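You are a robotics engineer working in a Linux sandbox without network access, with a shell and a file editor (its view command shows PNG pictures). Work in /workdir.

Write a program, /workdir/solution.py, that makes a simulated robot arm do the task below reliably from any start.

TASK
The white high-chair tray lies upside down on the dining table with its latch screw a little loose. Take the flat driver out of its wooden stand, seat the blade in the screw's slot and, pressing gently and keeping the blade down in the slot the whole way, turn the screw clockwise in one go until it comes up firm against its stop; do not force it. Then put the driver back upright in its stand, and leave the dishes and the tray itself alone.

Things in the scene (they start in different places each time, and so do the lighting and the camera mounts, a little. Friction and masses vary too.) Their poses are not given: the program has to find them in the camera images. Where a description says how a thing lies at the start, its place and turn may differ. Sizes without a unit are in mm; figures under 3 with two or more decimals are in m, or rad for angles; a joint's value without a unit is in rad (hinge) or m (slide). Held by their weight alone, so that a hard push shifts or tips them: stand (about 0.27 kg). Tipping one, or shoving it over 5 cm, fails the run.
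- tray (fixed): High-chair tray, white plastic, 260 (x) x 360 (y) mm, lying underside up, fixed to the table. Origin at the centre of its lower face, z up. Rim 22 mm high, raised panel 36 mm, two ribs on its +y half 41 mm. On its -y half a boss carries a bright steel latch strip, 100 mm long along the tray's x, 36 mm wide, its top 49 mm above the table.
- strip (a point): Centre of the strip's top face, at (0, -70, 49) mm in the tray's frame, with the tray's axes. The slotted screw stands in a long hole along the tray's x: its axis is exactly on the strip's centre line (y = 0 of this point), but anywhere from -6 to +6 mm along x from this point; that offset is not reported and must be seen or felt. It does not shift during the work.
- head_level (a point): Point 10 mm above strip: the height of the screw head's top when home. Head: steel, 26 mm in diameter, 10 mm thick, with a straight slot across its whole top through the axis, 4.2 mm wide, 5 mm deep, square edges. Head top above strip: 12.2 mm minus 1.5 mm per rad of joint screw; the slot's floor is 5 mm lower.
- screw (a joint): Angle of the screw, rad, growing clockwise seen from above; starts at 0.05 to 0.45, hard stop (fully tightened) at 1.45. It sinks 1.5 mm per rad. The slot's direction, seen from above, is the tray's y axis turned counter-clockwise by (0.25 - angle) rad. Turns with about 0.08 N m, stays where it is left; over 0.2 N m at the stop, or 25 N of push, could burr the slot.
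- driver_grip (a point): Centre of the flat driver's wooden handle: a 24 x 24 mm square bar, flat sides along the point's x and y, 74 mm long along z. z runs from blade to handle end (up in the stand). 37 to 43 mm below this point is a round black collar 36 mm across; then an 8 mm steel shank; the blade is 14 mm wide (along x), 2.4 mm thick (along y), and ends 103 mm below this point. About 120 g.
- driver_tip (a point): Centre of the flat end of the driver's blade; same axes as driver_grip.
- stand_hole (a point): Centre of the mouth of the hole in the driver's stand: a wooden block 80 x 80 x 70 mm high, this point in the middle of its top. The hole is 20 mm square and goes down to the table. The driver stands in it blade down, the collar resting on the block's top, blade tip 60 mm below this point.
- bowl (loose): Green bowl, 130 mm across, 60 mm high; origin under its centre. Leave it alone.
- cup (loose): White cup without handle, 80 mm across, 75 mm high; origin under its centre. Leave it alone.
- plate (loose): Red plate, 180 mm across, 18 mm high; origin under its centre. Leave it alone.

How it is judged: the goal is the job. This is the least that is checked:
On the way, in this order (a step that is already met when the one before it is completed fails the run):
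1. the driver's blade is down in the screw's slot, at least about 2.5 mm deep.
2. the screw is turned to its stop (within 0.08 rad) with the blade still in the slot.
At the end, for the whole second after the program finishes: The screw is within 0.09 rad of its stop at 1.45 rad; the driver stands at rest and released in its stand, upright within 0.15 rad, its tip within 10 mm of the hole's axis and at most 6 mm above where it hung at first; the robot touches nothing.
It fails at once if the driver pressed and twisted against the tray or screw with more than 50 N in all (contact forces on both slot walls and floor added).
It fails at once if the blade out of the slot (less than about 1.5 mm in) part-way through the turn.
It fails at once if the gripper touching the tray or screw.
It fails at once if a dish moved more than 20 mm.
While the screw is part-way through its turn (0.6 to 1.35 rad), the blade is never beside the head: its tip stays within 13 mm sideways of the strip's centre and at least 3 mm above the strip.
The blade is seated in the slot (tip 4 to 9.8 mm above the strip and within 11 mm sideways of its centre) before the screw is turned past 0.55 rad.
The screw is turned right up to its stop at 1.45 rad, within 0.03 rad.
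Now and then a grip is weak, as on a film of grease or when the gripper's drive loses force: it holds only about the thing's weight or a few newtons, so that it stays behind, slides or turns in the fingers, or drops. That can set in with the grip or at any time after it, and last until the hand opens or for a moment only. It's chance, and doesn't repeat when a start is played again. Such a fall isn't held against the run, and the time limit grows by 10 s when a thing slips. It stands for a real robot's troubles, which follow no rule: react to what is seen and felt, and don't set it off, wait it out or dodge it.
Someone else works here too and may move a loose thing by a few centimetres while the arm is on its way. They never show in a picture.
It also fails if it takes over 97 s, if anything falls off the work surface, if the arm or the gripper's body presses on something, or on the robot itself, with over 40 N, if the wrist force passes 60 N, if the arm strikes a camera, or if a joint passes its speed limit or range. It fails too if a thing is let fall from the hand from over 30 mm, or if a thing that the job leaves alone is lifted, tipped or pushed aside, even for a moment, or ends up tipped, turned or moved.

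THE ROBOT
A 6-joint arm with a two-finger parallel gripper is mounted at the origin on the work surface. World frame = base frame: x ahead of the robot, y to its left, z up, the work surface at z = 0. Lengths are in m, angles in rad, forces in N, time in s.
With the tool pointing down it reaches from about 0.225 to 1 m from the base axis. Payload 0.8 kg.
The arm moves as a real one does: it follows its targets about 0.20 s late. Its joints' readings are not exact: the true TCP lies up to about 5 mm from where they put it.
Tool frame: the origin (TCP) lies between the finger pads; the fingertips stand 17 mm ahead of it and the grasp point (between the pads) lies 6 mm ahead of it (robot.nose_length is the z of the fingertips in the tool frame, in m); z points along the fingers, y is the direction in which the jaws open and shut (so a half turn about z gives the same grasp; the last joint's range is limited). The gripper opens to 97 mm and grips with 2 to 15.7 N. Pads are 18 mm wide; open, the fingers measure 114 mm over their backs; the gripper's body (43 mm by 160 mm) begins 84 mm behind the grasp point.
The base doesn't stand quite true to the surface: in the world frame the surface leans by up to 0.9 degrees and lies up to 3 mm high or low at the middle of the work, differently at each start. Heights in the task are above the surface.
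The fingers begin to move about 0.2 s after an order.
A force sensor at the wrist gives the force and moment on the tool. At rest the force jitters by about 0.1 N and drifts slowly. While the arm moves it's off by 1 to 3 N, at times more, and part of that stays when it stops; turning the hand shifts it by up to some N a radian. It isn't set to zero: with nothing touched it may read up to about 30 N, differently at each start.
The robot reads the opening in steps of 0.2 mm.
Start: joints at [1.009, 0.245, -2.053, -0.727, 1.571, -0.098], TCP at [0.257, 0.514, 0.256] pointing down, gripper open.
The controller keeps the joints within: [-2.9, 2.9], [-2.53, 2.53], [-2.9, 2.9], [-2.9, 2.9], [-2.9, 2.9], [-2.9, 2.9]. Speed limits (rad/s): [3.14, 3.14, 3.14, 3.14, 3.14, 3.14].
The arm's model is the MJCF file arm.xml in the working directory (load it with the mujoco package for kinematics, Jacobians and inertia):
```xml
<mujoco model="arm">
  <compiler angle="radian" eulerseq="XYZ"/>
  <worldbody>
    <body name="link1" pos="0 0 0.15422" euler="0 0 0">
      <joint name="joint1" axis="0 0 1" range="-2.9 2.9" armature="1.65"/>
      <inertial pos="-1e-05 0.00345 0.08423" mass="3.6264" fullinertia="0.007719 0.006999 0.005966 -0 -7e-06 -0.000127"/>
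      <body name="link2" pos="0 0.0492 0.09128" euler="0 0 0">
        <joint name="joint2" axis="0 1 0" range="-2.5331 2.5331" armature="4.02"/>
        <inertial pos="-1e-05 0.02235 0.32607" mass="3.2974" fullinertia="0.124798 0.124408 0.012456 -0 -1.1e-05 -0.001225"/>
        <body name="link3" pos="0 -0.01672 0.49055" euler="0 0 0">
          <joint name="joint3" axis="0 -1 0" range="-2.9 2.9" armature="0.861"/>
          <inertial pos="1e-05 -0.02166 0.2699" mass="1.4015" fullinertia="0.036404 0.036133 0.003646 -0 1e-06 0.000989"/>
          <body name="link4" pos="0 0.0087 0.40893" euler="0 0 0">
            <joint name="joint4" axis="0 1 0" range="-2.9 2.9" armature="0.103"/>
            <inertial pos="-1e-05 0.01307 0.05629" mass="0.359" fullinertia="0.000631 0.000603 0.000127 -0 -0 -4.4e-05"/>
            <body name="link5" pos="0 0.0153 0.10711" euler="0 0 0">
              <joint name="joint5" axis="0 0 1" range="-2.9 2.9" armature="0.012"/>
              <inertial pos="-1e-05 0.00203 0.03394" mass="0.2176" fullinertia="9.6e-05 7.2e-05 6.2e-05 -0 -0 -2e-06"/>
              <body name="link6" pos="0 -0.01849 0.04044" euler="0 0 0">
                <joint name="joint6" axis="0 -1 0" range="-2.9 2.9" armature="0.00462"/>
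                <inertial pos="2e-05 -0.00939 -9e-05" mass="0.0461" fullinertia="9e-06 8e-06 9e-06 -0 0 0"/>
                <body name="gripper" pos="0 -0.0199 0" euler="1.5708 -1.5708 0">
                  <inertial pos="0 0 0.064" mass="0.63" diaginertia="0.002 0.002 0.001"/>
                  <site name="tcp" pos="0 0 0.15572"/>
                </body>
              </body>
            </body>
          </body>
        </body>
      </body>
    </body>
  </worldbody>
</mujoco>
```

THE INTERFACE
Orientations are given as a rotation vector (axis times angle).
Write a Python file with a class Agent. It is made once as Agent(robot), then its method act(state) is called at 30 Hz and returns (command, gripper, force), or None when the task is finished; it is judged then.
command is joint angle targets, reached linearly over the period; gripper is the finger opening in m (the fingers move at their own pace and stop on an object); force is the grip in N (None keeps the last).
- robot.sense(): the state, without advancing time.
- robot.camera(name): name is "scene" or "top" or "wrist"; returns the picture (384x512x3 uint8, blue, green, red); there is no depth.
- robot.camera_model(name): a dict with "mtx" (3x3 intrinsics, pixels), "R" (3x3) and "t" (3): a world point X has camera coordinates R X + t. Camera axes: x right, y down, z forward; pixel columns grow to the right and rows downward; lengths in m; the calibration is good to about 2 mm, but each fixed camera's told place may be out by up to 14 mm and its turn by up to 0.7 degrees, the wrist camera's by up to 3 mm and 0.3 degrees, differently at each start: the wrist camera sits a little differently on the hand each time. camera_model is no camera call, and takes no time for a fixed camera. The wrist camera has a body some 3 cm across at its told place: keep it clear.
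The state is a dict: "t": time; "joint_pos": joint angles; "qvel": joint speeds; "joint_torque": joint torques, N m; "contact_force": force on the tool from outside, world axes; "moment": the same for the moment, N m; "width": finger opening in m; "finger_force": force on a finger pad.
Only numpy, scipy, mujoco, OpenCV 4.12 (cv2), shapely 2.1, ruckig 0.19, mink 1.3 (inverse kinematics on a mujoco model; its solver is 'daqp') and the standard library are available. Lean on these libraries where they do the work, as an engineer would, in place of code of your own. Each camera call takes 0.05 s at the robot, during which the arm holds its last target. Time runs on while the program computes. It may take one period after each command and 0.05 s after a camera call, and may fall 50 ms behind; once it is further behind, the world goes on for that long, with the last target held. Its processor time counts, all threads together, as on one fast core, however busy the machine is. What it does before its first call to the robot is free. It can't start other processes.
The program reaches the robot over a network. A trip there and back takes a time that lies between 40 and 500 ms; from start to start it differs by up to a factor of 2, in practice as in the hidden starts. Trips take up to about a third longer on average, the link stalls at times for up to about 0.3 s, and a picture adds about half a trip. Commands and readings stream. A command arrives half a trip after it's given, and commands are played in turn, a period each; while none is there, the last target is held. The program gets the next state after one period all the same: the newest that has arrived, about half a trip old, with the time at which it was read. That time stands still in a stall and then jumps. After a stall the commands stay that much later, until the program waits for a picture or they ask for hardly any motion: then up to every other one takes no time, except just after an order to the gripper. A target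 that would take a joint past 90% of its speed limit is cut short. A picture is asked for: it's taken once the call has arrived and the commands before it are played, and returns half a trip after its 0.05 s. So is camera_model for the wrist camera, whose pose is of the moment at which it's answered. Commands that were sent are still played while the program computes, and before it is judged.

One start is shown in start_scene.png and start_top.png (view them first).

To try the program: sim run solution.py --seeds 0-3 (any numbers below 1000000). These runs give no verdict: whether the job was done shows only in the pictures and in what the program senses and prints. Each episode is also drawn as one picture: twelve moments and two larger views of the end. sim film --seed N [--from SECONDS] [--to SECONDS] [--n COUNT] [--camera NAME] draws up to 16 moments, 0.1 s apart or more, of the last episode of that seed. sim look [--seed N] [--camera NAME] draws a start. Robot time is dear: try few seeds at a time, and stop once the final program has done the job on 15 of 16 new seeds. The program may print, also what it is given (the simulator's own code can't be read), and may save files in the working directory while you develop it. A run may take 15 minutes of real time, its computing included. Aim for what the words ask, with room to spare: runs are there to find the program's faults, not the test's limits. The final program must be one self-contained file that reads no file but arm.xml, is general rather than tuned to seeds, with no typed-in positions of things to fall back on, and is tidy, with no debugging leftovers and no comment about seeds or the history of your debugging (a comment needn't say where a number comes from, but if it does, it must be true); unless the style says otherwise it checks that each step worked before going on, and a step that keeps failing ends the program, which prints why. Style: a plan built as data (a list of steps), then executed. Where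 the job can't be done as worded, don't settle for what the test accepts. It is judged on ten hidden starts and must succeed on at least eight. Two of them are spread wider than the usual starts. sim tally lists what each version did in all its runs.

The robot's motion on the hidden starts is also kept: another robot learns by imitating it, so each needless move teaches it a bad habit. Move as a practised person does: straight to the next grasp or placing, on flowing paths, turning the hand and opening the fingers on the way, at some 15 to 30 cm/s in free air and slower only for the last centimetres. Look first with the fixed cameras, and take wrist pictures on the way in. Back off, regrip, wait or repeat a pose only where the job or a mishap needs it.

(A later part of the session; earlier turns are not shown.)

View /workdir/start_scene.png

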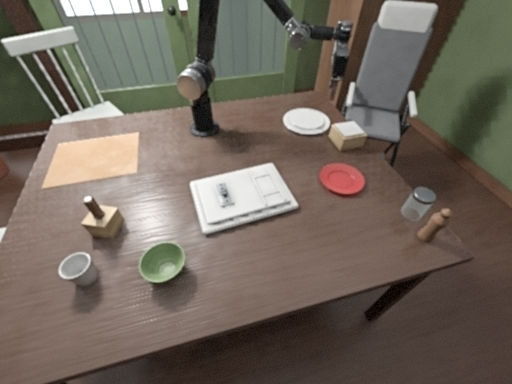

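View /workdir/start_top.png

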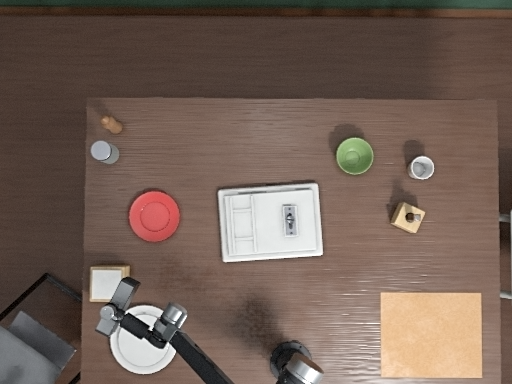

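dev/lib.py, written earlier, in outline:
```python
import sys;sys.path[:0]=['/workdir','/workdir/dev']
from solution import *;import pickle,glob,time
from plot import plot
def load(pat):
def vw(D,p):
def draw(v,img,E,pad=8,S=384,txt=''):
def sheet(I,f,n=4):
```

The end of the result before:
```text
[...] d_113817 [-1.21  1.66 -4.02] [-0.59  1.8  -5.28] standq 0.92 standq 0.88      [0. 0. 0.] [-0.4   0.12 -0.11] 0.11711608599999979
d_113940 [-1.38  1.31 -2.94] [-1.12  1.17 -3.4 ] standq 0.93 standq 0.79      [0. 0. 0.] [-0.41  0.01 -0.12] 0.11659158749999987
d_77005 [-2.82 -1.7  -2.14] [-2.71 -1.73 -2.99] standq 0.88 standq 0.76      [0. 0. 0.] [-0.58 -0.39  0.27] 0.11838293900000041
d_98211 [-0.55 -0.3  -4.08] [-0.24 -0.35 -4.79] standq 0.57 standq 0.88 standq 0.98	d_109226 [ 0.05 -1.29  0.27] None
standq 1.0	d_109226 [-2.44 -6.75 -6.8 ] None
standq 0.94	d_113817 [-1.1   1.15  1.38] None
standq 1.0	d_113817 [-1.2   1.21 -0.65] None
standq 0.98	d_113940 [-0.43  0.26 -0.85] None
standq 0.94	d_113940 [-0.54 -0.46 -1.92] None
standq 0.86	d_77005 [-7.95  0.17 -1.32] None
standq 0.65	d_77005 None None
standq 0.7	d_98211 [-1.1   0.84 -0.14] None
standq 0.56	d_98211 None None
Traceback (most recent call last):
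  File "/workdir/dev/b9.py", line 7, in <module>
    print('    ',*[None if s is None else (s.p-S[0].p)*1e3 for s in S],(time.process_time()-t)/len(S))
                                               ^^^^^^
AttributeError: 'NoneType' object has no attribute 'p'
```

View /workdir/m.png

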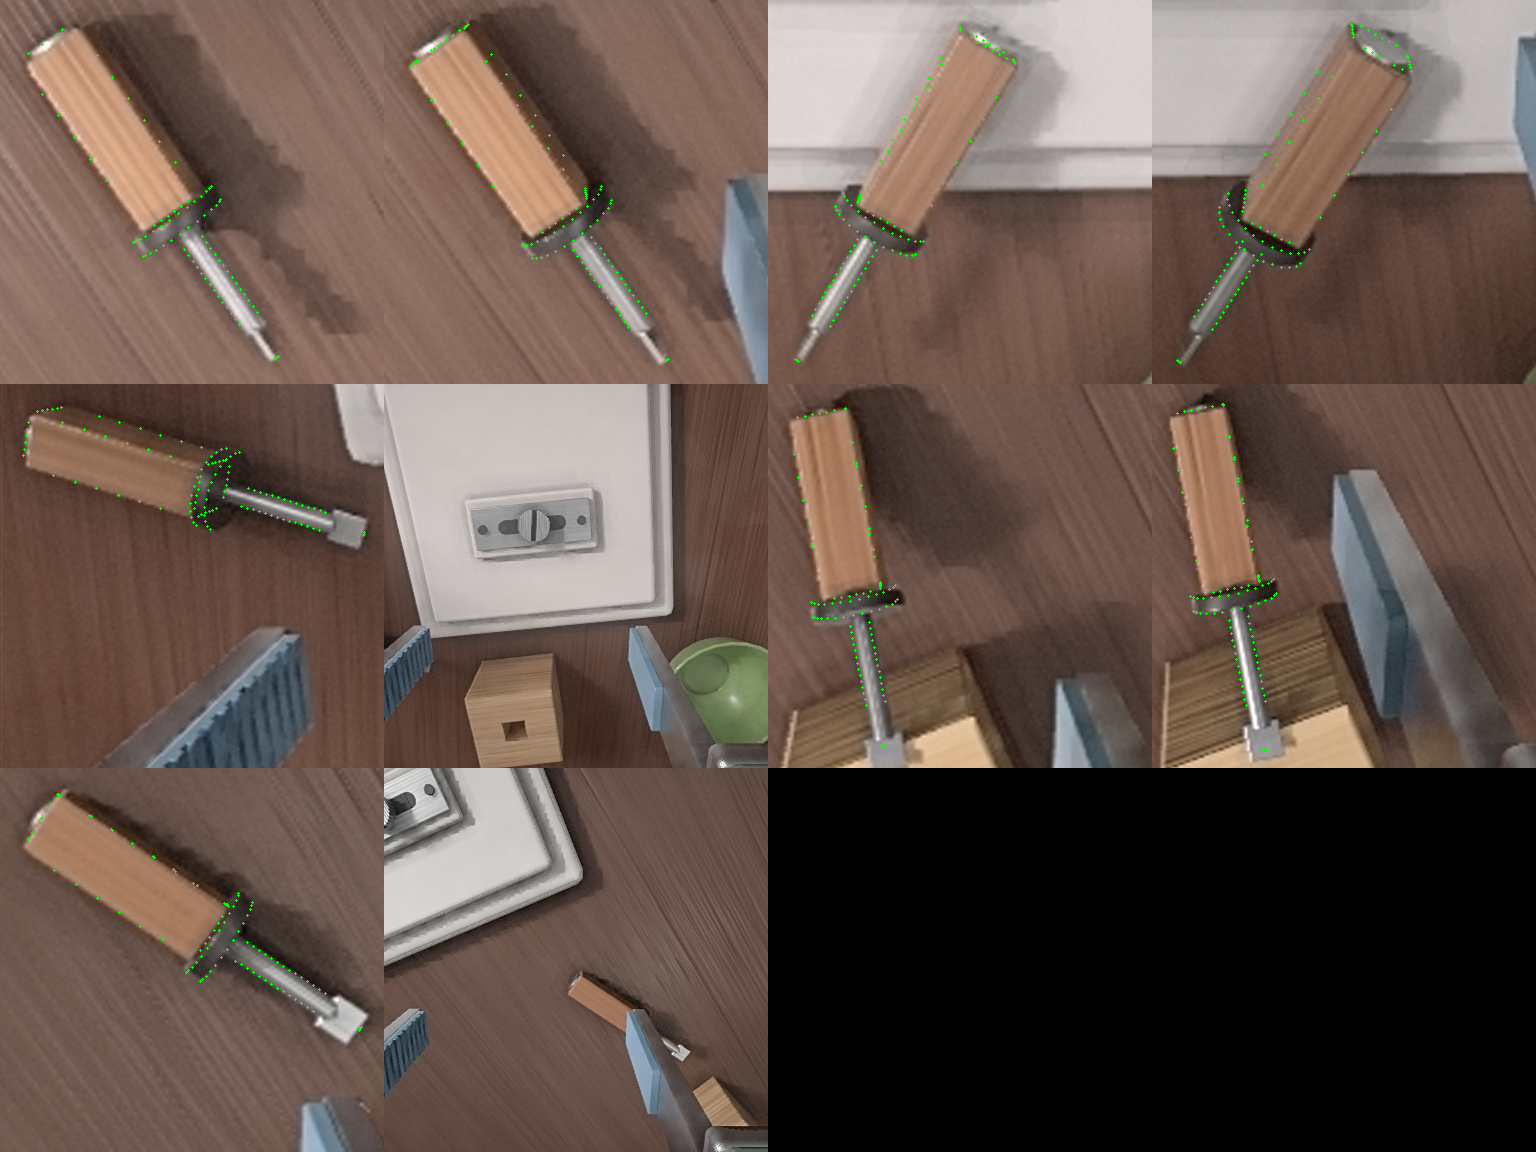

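```bash
cd /workdir; cat > dev/b11.py <<'E'
from lib import *
I=[]
for n,D in load('d_98211'):
    p=D['pics'][1];v,tool=vw(D,p);r=find_block(v,p['stand'][0][:2],.14,.0025);print(r.p*1e3,r.yaw)
    E=r.place(box(.04,.04,-.07,0,v.in_frame(r).camera.p,16))
    I+=[draw(v,p['img'],E,25,512),draw(v,(yellowness(v).image*5).astype(np.uint8),E,25,512)]
sheet(I,'m.png',2)
E
python dev/b11.py
```

View /workdir/m.png

```text
[ 558.5 -280.5   70. ] 0.0
```

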